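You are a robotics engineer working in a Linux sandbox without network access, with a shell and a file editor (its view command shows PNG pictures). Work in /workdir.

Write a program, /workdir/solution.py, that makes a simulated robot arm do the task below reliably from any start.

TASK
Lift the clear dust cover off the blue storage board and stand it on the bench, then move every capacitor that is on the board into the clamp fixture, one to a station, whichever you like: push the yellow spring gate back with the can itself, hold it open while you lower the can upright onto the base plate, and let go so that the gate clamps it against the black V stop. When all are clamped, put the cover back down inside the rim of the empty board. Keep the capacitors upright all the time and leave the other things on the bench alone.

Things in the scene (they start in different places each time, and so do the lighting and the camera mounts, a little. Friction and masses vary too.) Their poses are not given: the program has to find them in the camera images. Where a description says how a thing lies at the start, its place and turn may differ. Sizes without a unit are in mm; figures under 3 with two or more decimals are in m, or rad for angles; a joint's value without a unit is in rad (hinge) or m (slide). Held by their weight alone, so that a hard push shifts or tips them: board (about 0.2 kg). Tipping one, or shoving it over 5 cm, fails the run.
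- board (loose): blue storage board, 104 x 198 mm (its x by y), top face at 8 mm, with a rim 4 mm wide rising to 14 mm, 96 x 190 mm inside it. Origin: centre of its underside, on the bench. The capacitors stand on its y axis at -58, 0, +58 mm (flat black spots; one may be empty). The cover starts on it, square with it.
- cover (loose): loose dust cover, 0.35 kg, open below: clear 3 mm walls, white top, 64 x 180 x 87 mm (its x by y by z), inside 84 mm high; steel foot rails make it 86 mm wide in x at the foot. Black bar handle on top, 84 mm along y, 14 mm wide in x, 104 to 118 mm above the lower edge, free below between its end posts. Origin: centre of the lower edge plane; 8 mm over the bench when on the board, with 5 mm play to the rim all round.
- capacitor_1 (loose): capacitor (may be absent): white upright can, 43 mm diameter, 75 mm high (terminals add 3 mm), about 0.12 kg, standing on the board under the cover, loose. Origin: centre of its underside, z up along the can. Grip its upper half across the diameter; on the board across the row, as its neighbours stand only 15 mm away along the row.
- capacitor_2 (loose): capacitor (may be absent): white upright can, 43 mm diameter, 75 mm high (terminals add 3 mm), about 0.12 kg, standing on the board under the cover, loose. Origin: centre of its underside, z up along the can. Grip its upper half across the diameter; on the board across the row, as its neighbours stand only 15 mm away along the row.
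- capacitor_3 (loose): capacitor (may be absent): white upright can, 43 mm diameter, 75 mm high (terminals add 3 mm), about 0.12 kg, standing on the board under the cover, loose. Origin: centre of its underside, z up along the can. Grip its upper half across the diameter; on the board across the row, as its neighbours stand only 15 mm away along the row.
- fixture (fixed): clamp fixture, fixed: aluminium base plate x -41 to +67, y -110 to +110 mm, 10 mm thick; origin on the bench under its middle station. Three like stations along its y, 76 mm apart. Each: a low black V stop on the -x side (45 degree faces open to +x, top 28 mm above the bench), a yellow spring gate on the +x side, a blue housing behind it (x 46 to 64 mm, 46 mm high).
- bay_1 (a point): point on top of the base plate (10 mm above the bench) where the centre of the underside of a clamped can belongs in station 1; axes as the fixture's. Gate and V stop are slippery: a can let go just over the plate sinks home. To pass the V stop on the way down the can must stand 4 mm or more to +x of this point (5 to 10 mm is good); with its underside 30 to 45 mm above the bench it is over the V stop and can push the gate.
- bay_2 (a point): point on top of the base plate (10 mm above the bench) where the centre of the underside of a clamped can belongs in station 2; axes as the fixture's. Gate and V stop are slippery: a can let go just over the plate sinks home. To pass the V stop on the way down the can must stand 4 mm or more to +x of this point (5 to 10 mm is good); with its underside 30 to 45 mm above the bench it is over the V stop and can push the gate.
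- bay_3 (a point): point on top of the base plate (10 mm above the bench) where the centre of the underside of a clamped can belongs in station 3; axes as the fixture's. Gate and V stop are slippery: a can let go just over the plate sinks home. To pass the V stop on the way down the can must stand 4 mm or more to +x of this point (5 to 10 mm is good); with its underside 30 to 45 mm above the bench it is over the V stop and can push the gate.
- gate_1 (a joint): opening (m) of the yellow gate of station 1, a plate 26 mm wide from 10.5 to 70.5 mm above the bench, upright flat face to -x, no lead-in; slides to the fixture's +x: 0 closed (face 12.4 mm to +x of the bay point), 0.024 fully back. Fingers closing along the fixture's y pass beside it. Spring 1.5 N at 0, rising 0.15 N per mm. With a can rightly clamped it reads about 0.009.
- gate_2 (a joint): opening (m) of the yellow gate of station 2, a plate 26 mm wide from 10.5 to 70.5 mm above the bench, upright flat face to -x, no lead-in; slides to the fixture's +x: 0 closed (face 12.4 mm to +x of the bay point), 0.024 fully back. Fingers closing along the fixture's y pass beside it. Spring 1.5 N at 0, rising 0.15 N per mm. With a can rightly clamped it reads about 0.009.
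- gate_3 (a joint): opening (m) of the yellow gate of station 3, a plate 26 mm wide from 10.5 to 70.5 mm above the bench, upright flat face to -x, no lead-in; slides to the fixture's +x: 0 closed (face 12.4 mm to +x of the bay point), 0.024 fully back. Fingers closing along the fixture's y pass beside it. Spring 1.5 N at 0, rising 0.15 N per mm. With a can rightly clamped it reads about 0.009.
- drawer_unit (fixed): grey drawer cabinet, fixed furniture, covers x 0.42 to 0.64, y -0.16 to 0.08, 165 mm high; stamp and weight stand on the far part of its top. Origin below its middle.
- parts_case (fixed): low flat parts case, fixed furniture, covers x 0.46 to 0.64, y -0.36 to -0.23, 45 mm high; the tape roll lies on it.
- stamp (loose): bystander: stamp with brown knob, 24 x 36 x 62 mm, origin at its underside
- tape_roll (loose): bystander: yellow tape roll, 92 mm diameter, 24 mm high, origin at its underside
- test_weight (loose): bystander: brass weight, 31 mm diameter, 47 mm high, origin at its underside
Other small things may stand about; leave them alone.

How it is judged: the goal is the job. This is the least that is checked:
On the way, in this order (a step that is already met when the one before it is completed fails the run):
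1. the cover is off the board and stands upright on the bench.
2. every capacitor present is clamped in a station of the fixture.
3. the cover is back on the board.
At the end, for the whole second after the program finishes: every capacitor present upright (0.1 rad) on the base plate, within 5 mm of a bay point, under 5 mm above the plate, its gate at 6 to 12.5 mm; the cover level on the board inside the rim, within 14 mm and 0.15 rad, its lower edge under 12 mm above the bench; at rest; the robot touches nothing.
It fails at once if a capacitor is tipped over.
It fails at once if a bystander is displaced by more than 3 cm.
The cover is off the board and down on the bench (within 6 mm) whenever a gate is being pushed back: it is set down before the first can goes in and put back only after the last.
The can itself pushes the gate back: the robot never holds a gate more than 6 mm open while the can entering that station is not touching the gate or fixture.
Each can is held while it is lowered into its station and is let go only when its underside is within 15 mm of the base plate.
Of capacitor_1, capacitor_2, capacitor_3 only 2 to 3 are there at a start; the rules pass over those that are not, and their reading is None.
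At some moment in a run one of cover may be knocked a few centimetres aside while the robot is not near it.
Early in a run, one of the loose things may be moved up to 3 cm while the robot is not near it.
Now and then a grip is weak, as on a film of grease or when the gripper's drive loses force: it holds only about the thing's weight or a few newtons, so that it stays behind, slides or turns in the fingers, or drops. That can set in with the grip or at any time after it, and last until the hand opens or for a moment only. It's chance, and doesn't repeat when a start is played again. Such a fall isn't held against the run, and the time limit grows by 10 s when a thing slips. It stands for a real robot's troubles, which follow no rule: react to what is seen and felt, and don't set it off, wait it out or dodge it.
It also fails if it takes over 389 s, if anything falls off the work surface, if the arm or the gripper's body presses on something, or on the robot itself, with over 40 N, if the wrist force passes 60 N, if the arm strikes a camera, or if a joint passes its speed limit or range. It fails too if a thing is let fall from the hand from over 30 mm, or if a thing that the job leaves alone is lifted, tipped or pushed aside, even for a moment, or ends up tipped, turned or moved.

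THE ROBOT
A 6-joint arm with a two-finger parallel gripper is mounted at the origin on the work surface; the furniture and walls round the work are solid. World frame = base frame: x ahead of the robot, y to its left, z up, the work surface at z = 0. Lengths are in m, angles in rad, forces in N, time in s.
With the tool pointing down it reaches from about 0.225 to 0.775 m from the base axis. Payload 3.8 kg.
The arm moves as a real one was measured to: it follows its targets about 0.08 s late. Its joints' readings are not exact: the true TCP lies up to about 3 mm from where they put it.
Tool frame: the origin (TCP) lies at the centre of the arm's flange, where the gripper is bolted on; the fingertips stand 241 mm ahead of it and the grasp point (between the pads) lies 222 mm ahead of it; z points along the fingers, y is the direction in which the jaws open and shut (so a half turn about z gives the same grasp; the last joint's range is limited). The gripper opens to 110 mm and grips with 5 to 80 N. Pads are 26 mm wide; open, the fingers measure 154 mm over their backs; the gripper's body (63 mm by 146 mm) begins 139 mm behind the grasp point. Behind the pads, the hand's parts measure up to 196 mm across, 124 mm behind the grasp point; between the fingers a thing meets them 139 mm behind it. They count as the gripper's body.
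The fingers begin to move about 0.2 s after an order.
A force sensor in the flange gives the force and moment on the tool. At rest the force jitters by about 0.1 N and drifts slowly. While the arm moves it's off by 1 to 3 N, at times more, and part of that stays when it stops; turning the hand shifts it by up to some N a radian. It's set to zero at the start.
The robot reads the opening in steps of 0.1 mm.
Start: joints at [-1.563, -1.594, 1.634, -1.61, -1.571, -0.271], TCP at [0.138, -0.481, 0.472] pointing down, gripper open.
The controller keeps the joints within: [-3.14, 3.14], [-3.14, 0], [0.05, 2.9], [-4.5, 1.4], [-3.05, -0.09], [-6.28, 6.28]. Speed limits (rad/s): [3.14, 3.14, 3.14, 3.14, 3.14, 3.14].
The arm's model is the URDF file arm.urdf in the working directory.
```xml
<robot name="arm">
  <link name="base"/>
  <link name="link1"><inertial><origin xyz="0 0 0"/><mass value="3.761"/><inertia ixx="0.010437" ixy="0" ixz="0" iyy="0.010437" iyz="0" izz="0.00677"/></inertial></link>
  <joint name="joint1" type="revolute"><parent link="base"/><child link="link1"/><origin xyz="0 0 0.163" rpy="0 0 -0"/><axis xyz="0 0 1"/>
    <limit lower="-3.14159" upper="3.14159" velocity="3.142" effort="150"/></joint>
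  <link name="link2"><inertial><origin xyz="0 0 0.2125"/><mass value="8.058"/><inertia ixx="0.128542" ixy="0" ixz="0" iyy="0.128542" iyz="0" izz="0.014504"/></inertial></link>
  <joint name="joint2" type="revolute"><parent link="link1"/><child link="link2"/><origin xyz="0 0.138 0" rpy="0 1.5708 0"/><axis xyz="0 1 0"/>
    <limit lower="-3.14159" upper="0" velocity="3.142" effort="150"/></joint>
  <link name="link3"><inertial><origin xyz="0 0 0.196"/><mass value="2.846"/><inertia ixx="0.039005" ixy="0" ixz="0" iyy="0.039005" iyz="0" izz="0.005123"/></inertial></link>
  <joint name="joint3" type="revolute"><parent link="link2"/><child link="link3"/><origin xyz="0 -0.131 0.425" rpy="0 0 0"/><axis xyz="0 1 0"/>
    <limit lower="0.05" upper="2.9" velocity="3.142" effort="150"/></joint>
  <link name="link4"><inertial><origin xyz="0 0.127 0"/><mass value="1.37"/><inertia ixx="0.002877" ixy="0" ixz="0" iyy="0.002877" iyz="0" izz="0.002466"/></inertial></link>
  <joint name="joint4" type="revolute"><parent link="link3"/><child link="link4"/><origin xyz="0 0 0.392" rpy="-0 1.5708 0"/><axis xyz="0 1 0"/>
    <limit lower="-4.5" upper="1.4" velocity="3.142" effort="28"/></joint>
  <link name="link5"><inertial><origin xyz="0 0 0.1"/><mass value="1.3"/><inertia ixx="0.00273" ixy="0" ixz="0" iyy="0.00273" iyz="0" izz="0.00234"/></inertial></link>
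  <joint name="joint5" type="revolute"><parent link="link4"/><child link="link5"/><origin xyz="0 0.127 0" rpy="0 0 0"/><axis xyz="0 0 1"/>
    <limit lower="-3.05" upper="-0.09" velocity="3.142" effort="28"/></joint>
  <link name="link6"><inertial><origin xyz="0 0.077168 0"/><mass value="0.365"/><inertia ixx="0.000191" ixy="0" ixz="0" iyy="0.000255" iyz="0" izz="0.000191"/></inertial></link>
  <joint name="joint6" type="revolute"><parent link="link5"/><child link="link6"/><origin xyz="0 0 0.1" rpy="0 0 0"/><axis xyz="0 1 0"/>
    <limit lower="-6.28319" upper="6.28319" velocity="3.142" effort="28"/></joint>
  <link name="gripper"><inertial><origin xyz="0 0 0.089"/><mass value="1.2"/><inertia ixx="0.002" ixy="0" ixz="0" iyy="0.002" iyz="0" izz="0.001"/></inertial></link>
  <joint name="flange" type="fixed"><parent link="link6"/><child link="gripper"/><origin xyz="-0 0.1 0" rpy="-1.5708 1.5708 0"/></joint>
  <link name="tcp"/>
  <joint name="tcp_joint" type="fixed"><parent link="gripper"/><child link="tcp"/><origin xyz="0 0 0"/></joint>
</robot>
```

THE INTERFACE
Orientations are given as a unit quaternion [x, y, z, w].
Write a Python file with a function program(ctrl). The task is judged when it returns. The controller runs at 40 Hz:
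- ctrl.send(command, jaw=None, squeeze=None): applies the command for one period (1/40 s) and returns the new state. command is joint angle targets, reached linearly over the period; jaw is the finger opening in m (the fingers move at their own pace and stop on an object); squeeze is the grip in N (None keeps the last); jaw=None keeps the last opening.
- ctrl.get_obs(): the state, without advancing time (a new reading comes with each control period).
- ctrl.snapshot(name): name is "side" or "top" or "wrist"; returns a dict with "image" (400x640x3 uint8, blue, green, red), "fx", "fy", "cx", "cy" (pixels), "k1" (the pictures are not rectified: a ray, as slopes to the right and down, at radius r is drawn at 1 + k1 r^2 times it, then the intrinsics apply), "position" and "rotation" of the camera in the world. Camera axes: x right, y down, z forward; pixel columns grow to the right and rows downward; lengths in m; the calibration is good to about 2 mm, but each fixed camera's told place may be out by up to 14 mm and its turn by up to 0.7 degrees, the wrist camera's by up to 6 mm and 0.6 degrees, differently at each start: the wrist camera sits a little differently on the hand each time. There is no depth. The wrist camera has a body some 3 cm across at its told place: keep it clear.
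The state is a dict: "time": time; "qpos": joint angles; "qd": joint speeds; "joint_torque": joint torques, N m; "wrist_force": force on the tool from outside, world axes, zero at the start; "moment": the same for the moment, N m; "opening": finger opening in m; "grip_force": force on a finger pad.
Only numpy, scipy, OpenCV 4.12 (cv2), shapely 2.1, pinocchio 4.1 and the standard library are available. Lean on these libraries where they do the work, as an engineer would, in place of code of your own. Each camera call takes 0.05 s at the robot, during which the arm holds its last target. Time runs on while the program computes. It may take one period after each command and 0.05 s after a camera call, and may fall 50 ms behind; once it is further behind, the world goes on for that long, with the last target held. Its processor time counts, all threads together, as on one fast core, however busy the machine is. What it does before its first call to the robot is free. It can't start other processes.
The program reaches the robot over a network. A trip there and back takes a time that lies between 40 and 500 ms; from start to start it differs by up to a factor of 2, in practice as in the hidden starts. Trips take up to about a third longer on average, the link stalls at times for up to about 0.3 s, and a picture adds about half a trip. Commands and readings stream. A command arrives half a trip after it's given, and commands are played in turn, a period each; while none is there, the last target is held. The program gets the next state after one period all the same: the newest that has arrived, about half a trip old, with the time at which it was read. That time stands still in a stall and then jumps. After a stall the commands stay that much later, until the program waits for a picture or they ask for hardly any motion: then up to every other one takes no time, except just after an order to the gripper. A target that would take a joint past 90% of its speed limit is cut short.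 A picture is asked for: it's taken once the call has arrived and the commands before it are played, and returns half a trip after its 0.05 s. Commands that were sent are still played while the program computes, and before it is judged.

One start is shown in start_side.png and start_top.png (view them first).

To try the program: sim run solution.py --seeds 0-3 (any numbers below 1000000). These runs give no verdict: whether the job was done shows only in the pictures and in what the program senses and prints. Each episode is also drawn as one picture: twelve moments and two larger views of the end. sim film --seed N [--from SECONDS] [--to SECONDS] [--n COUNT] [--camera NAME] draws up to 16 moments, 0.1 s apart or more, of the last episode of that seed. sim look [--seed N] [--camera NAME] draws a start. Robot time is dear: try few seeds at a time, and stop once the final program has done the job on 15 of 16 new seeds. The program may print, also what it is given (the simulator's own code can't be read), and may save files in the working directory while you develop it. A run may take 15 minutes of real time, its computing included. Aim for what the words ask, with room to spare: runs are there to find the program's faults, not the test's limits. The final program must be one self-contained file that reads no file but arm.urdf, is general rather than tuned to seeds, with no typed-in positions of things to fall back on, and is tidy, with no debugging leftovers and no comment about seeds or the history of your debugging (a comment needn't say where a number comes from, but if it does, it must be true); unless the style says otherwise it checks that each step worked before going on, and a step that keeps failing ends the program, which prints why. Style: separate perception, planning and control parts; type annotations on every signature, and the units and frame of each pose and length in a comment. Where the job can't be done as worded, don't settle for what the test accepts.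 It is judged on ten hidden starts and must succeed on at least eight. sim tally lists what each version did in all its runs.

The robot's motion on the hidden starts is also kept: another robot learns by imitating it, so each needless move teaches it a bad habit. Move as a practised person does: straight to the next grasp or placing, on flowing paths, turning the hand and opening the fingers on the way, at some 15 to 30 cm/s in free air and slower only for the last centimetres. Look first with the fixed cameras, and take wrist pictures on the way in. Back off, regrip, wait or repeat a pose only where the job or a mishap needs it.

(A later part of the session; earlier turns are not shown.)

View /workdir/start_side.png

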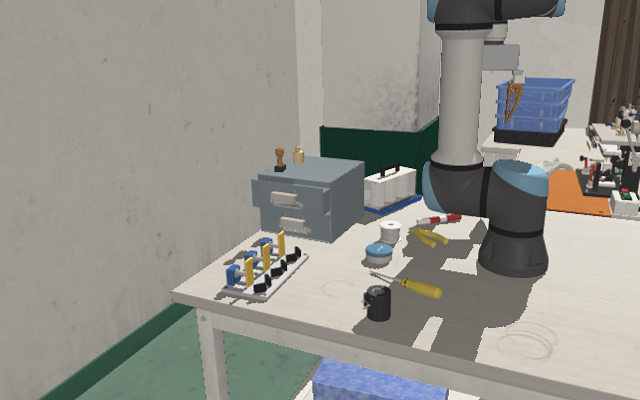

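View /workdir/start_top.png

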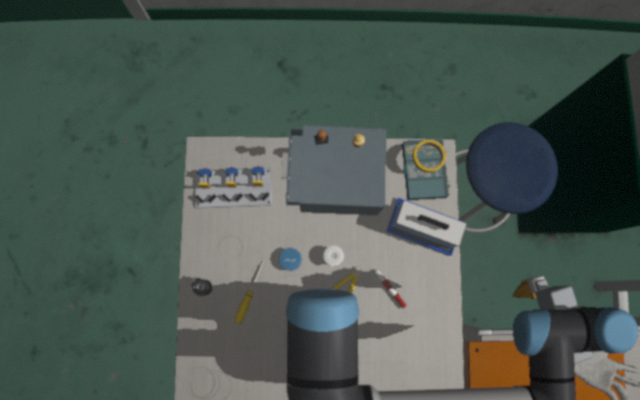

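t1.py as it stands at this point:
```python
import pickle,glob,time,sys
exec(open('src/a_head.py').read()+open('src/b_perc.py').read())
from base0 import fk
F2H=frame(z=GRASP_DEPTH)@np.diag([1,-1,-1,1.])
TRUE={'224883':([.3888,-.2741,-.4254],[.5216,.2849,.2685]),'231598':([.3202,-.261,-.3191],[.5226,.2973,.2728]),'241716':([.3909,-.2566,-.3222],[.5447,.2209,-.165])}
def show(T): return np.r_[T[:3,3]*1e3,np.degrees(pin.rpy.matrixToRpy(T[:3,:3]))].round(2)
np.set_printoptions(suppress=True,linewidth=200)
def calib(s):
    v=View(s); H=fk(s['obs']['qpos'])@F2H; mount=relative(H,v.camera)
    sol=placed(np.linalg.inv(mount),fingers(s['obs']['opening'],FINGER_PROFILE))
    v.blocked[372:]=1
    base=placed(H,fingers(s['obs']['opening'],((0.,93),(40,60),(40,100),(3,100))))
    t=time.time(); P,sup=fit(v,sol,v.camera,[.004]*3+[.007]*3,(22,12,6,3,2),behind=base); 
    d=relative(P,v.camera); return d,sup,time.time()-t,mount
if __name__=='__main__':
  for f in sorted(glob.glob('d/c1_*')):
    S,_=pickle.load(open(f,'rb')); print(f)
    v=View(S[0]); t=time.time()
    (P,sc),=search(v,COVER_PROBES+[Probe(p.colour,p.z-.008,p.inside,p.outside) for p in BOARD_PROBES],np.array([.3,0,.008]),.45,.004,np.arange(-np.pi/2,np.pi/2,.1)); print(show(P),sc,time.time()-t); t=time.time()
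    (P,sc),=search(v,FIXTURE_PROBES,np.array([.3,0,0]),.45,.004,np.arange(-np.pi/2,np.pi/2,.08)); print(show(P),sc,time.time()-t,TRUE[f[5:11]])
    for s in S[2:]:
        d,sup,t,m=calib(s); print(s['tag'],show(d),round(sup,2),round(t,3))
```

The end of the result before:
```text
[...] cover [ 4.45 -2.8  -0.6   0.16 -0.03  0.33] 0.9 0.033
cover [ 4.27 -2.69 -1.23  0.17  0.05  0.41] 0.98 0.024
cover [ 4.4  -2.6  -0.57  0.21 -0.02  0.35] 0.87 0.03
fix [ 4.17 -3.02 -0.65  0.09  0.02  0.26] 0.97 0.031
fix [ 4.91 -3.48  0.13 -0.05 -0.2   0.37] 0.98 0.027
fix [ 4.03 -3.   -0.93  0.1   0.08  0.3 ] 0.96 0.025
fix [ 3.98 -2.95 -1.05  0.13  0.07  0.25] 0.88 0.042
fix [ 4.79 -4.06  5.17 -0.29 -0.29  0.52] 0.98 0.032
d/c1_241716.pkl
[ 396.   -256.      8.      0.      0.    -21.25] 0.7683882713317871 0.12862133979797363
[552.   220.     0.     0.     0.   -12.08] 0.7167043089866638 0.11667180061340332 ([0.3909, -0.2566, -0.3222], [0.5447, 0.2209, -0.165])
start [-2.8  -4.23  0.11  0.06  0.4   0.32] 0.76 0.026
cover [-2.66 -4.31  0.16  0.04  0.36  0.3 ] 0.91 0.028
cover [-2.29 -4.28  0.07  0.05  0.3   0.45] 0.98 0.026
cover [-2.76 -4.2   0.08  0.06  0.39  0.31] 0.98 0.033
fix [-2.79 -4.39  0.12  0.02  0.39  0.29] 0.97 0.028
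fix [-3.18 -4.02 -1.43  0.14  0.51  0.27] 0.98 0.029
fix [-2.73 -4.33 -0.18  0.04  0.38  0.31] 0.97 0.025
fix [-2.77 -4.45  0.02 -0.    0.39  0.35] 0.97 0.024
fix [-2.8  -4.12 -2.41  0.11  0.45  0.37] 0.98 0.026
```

```bash
cd /workdir; cat > t2.py <<'E'
from t1 import *
S,_=pickle.load(open('d/c2_224883.pkl','rb'))
d,_,_,mount=calib(pickle.load(open('d/c1_224883.pkl','rb'))[0][3])
def V(s):
    v=View(s); v.hand=v.camera@np.linalg.inv(mount); v.camera=v.camera@d
    v.blocked=v.covered_by(placed(v.hand,fingers(s['obs']['opening'],FINGER_AND_HOLDER))); v.blocked[372:]=1; return v
def draw(v,sol,k=6,box=(100,330,200,400)):
    im=cv2.resize(v.image.astype(np.uint8),None,fx=k,fy=k,interpolation=cv2.INTER_CUBIC)
    for s in sol: cv2.polylines(im,[cv2.convexHull((v.project(s.vertices)*k+(k-1)/2).round().astype(np.int32))],True,(0,0,255))
    return im[box[0]*k:box[1]*k,box[2]*k:box[3]*k]
if __name__=='__main__':
  I=[]
  for i in (5,10):
    v=V(S[i]); B,sup=fit(v,BOARD,frame(.3888,-.2741,0,-.4254),[.005,.005,.003,0,0,.03]); print('board',show(B),sup); sol=placed(B,BOARD)
    for P,sc in search(v,CAN_PROBES,B[:3,3]+[0,0,.008],.11,.001,[0],5):
        C,sup=fit(v,[CAN_DOT],P,[.003,.003,0,0,0,0],(2,2)); C2,s2=fit(v,CAN,C,[.003,.003,.005,0,0,0],(3,2)); print(round(sc,2),show(relative(B,C))[:3],sup,show(relative(B,C2))[:3],s2); sol+=placed(C,CAN)
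    I.append(draw(v,sol,box=(100,310,240,380)))
  J=[]
  for i in (6,11,13):
    v=V(S[i]); G=v.hand@frame(z=-.057)
    (P,sc),=search(v,CAN_PROBES,G[:3,3],.03,.001,[0]); P[:3,:3]=G[:3,:3]
    C,sup=fit(v,[CAN_DOT],P,[.003,.003,0,0,0,0],(2,2)); C2,s2=fit(v,CAN,C,[.003,.003,.005,0,.1,0],(3,2)); print(round(sc,2),show(relative(v.hand,C)),sup,show(relative(v.hand,C2)),s2)
    J.append(draw(v,placed(C,CAN),box=(185,305,240,345)))
  a=np.hstack(I);b=np.hstack(J); cv2.imwrite('m.png',np.vstack([np.pad(a,((0,0),(0,b.shape[1]-a.shape[1]),(0,0))),b]))
E
OMP_NUM_THREADS=1 python3 t2.py
```

View /workdir/m.png

```text
board [ 389.88 -274.17   -0.85    0.      0.    -24.42] 0.8913043478260869
0.95 [-1.9  -0.97  8.  ] 0.5416666666666666 [-1.83  1.26  3.7 ] 0.8582089552238806
0.95 [ 1.91 57.14  8.  ] 0.5 [ 2.18 61.14  2.75] 0.7985074626865671
0.92 [ -2.38 -59.25   8.  ] 0.5416666666666666 [ -2.21 -58.27   5.28] 0.8296296296296296
0.77 [-22.9   56.59   8.  ] 0.4166666666666667 [-22.8   56.29   5.65] 0.3235294117647059
0.73 [-14.36 -37.06   8.  ] 0.5416666666666666 [-14.4  -37.3    9.22] 0.2835820895522388
board [ 389.88 -274.32   -0.53    0.      0.    -24.42] 0.9271523178807947
0.94 [ 0.95 57.72  8.  ] 0.5 [ 2.2  59.64  2.93] 0.8805970149253731
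0.9 [ -2.71 -59.34   8.  ] 0.5 [ -1.99 -59.37   4.32] 0.8680555555555556
0.76 [-20.04  67.2    8.  ] 0.5833333333333334 [-20.98  67.73   6.46] 0.2920353982300885
0.7 [-11.22  21.39   8.  ] 0.5 [-11.45  21.33   8.79] 0.25735294117647056
0.68 [29.94 69.61  8.  ] 0.6666666666666666 [32.39 74.2  -4.09] 0.2777777777777778
0.92 [ -0.52  -0.33 -57.     0.     0.     0.  ] 0.4166666666666667 [  1.5   -0.37 -60.04   0.     0.21   0.  ] 0.8303571428571429
0.93 [  0.78   0.13 -57.     0.     0.     0.  ] 0.4166666666666667 [  1.33  -0.34 -59.74   0.     0.33   0.  ] 0.8125
0.91 [  6.1    0.78 -57.    -0.     0.     0.  ] 0.4166666666666667 [  8.1    0.56 -62.38   0.     0.48   0.  ] 0.7425149700598802
```

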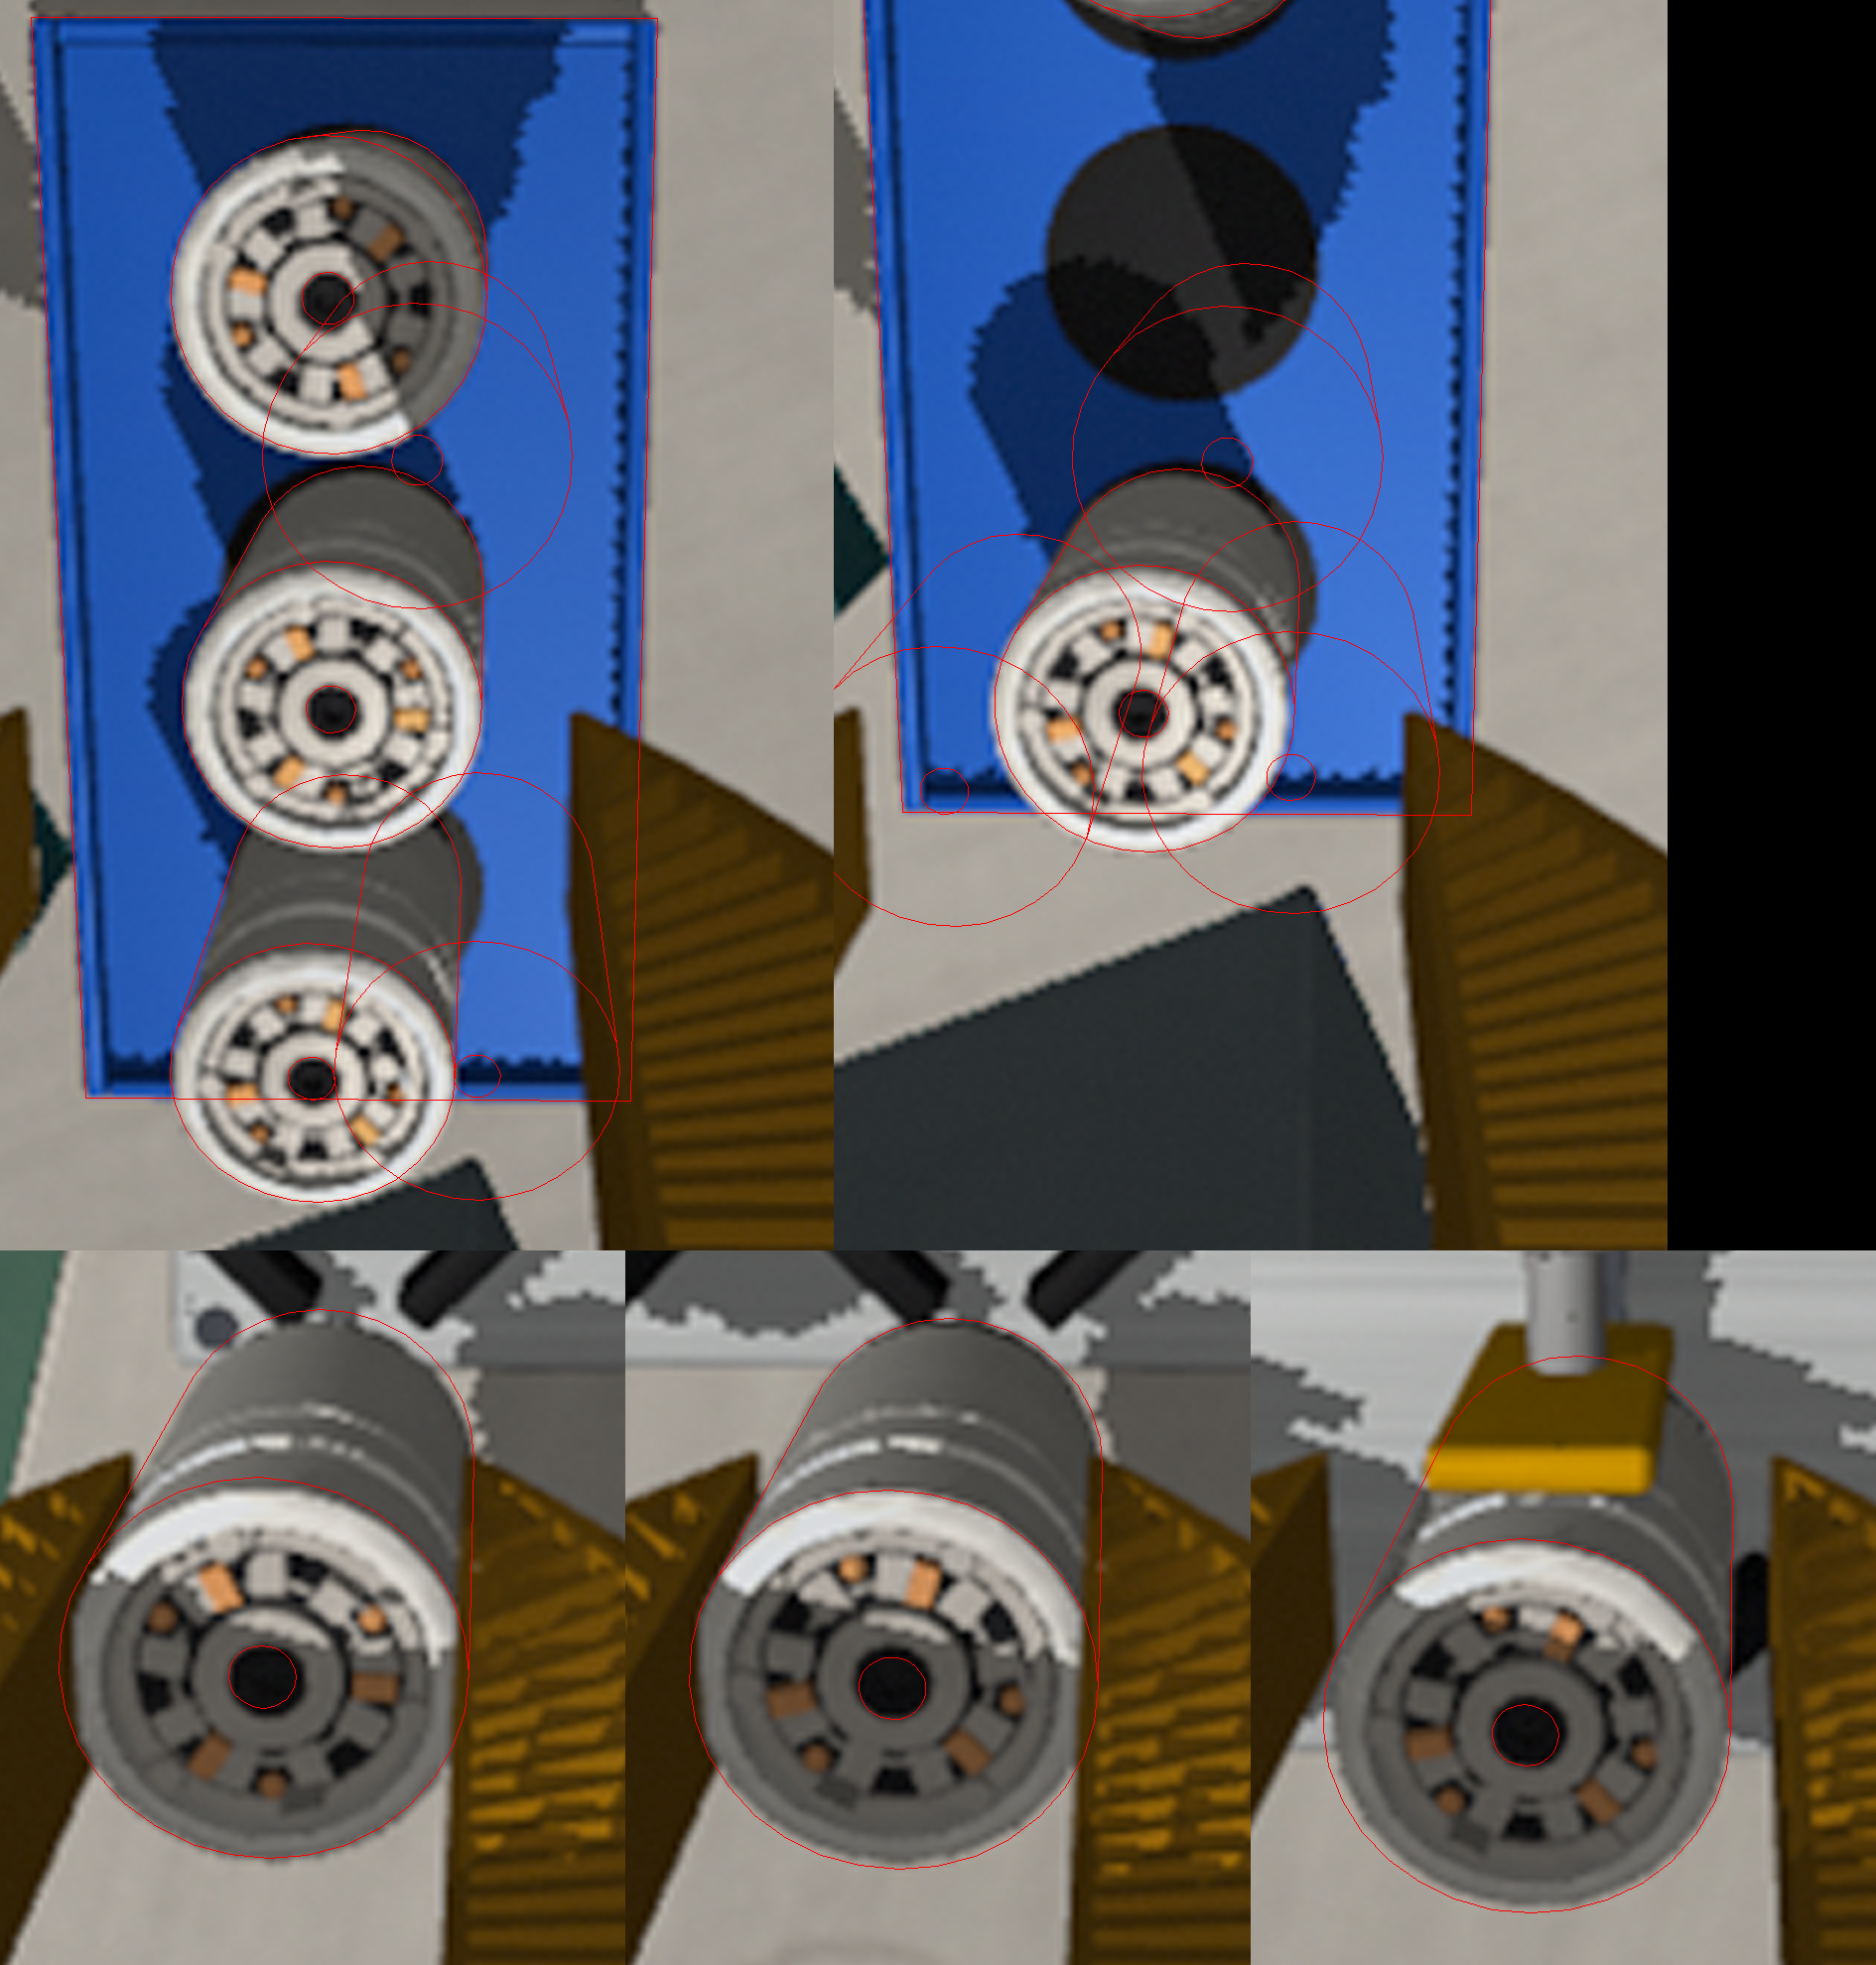

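```bash
cd /workdir; cat > t3.py <<'E'
from t2 import *
import shapely
obs=[]
for i in (5,10):
    v=V(S[i]); B,sup=fit(v,BOARD,frame(.3888,-.2741,0,-.4254),[.005,.005,.003,0,0,.03])
    for P,sc in search(v,CAN_PROBES,B[:3,3]+[0,0,.008],.11,.001,[0],3):
        if sc>.85: obs.append((v,P))
for i in (6,11):
    v=V(S[i]); G=v.hand@frame(z=-.0578); (P,sc),=search(v,CAN_PROBES,G[:3,3],.03,.001,[0]); obs.append((v,P))
for i in (14,):
    v=V(S[i]); 
    for P,sc in search(v,CAN_PROBES,np.array([.52,.285,.0095]),.1,.001,[0],2): obs.append((v,P))
def sol(g): return [turned('black',(g[0],g[1])),turned('any',(g[2],g[3])),turned('any',(g[4],1.),(g[4],g[5]),(g[2],g[3]))]
x=np.r_[3.7,75,21,74,21.3,72,np.zeros(2*len(obs))]
for it in range(5):
    E=[]
    for k,(v,P) in enumerate(obs):
        T=P@frame(*x[6+2*k:8+2*k]*MM)
        for j,s in enumerate(placed(T,sol(x))):
            p,n=outline(v,s.vertices); px=v.project(p); e,ok=find_edges(v,s.colour,px,n,2); E.append((k,j,shapely.points(e[ok&v.shows(px,v.blocked)])))
    def F(x):
        r=[]
        for k,j,e in E:
            v,P=obs[k]; h=shapely.MultiPoint(v.project(apply(P@frame(*x[6+2*k:8+2*k]*MM),sol(x)[j].vertices))).convex_hull
            r.append(shapely.distance(e,h.exterior)*np.where(shapely.contains(h,e),-1,1))
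        return np.r_[np.concatenate(r),(x[5]-72)*.1]
    x=least_squares(F,x,loss='cauchy',f_scale=.3,diff_step=1e-4 if it else None,max_nfev=20).x; print(x.round(2),np.median(np.abs(F(x))))
E
OMP_NUM_THREADS=1 python3 t3.py
```

```text
[ 4.15 74.65 21.09 74.49 21.36 71.15  0.83  0.69  0.42  0.96 -0.33  0.69  0.45  0.01  0.54 -0.6  -1.37 -0.13 -1.48 -0.19 -0.12  0.53 -0.44 -0.06] 0.17354137102672887
[ 4.16 74.   21.14 73.99 21.36 70.97  0.97  0.83  0.6   1.33 -0.29  0.74  0.57  0.17  0.55 -0.7  -1.69 -0.15 -1.82 -0.19 -0.36  0.49 -0.64  0.04] 0.14814722878387004
[ 4.17 73.78 21.16 73.79 21.37 71.06  1.01  0.88  0.68  1.45 -0.27  0.75  0.62  0.22  0.56 -0.73 -1.79 -0.15 -1.92 -0.2  -0.42  0.49 -0.71  0.09] 0.15065654327479955
[ 4.17 73.7  21.17 73.72 21.36 71.4   1.02  0.89  0.7   1.49 -0.26  0.76  0.64  0.24  0.57 -0.74 -1.82 -0.15 -1.96 -0.2  -0.43  0.49 -0.76  0.12] 0.14910081611987716
[ 4.17 73.7  21.17 73.71 21.37 71.05  1.02  0.9   0.7   1.49 -0.26  0.76  0.64  0.24  0.57 -0.75 -1.82 -0.15 -1.96 -0.2  -0.44  0.48 -0.76  0.11] 0.15016820020292948
```

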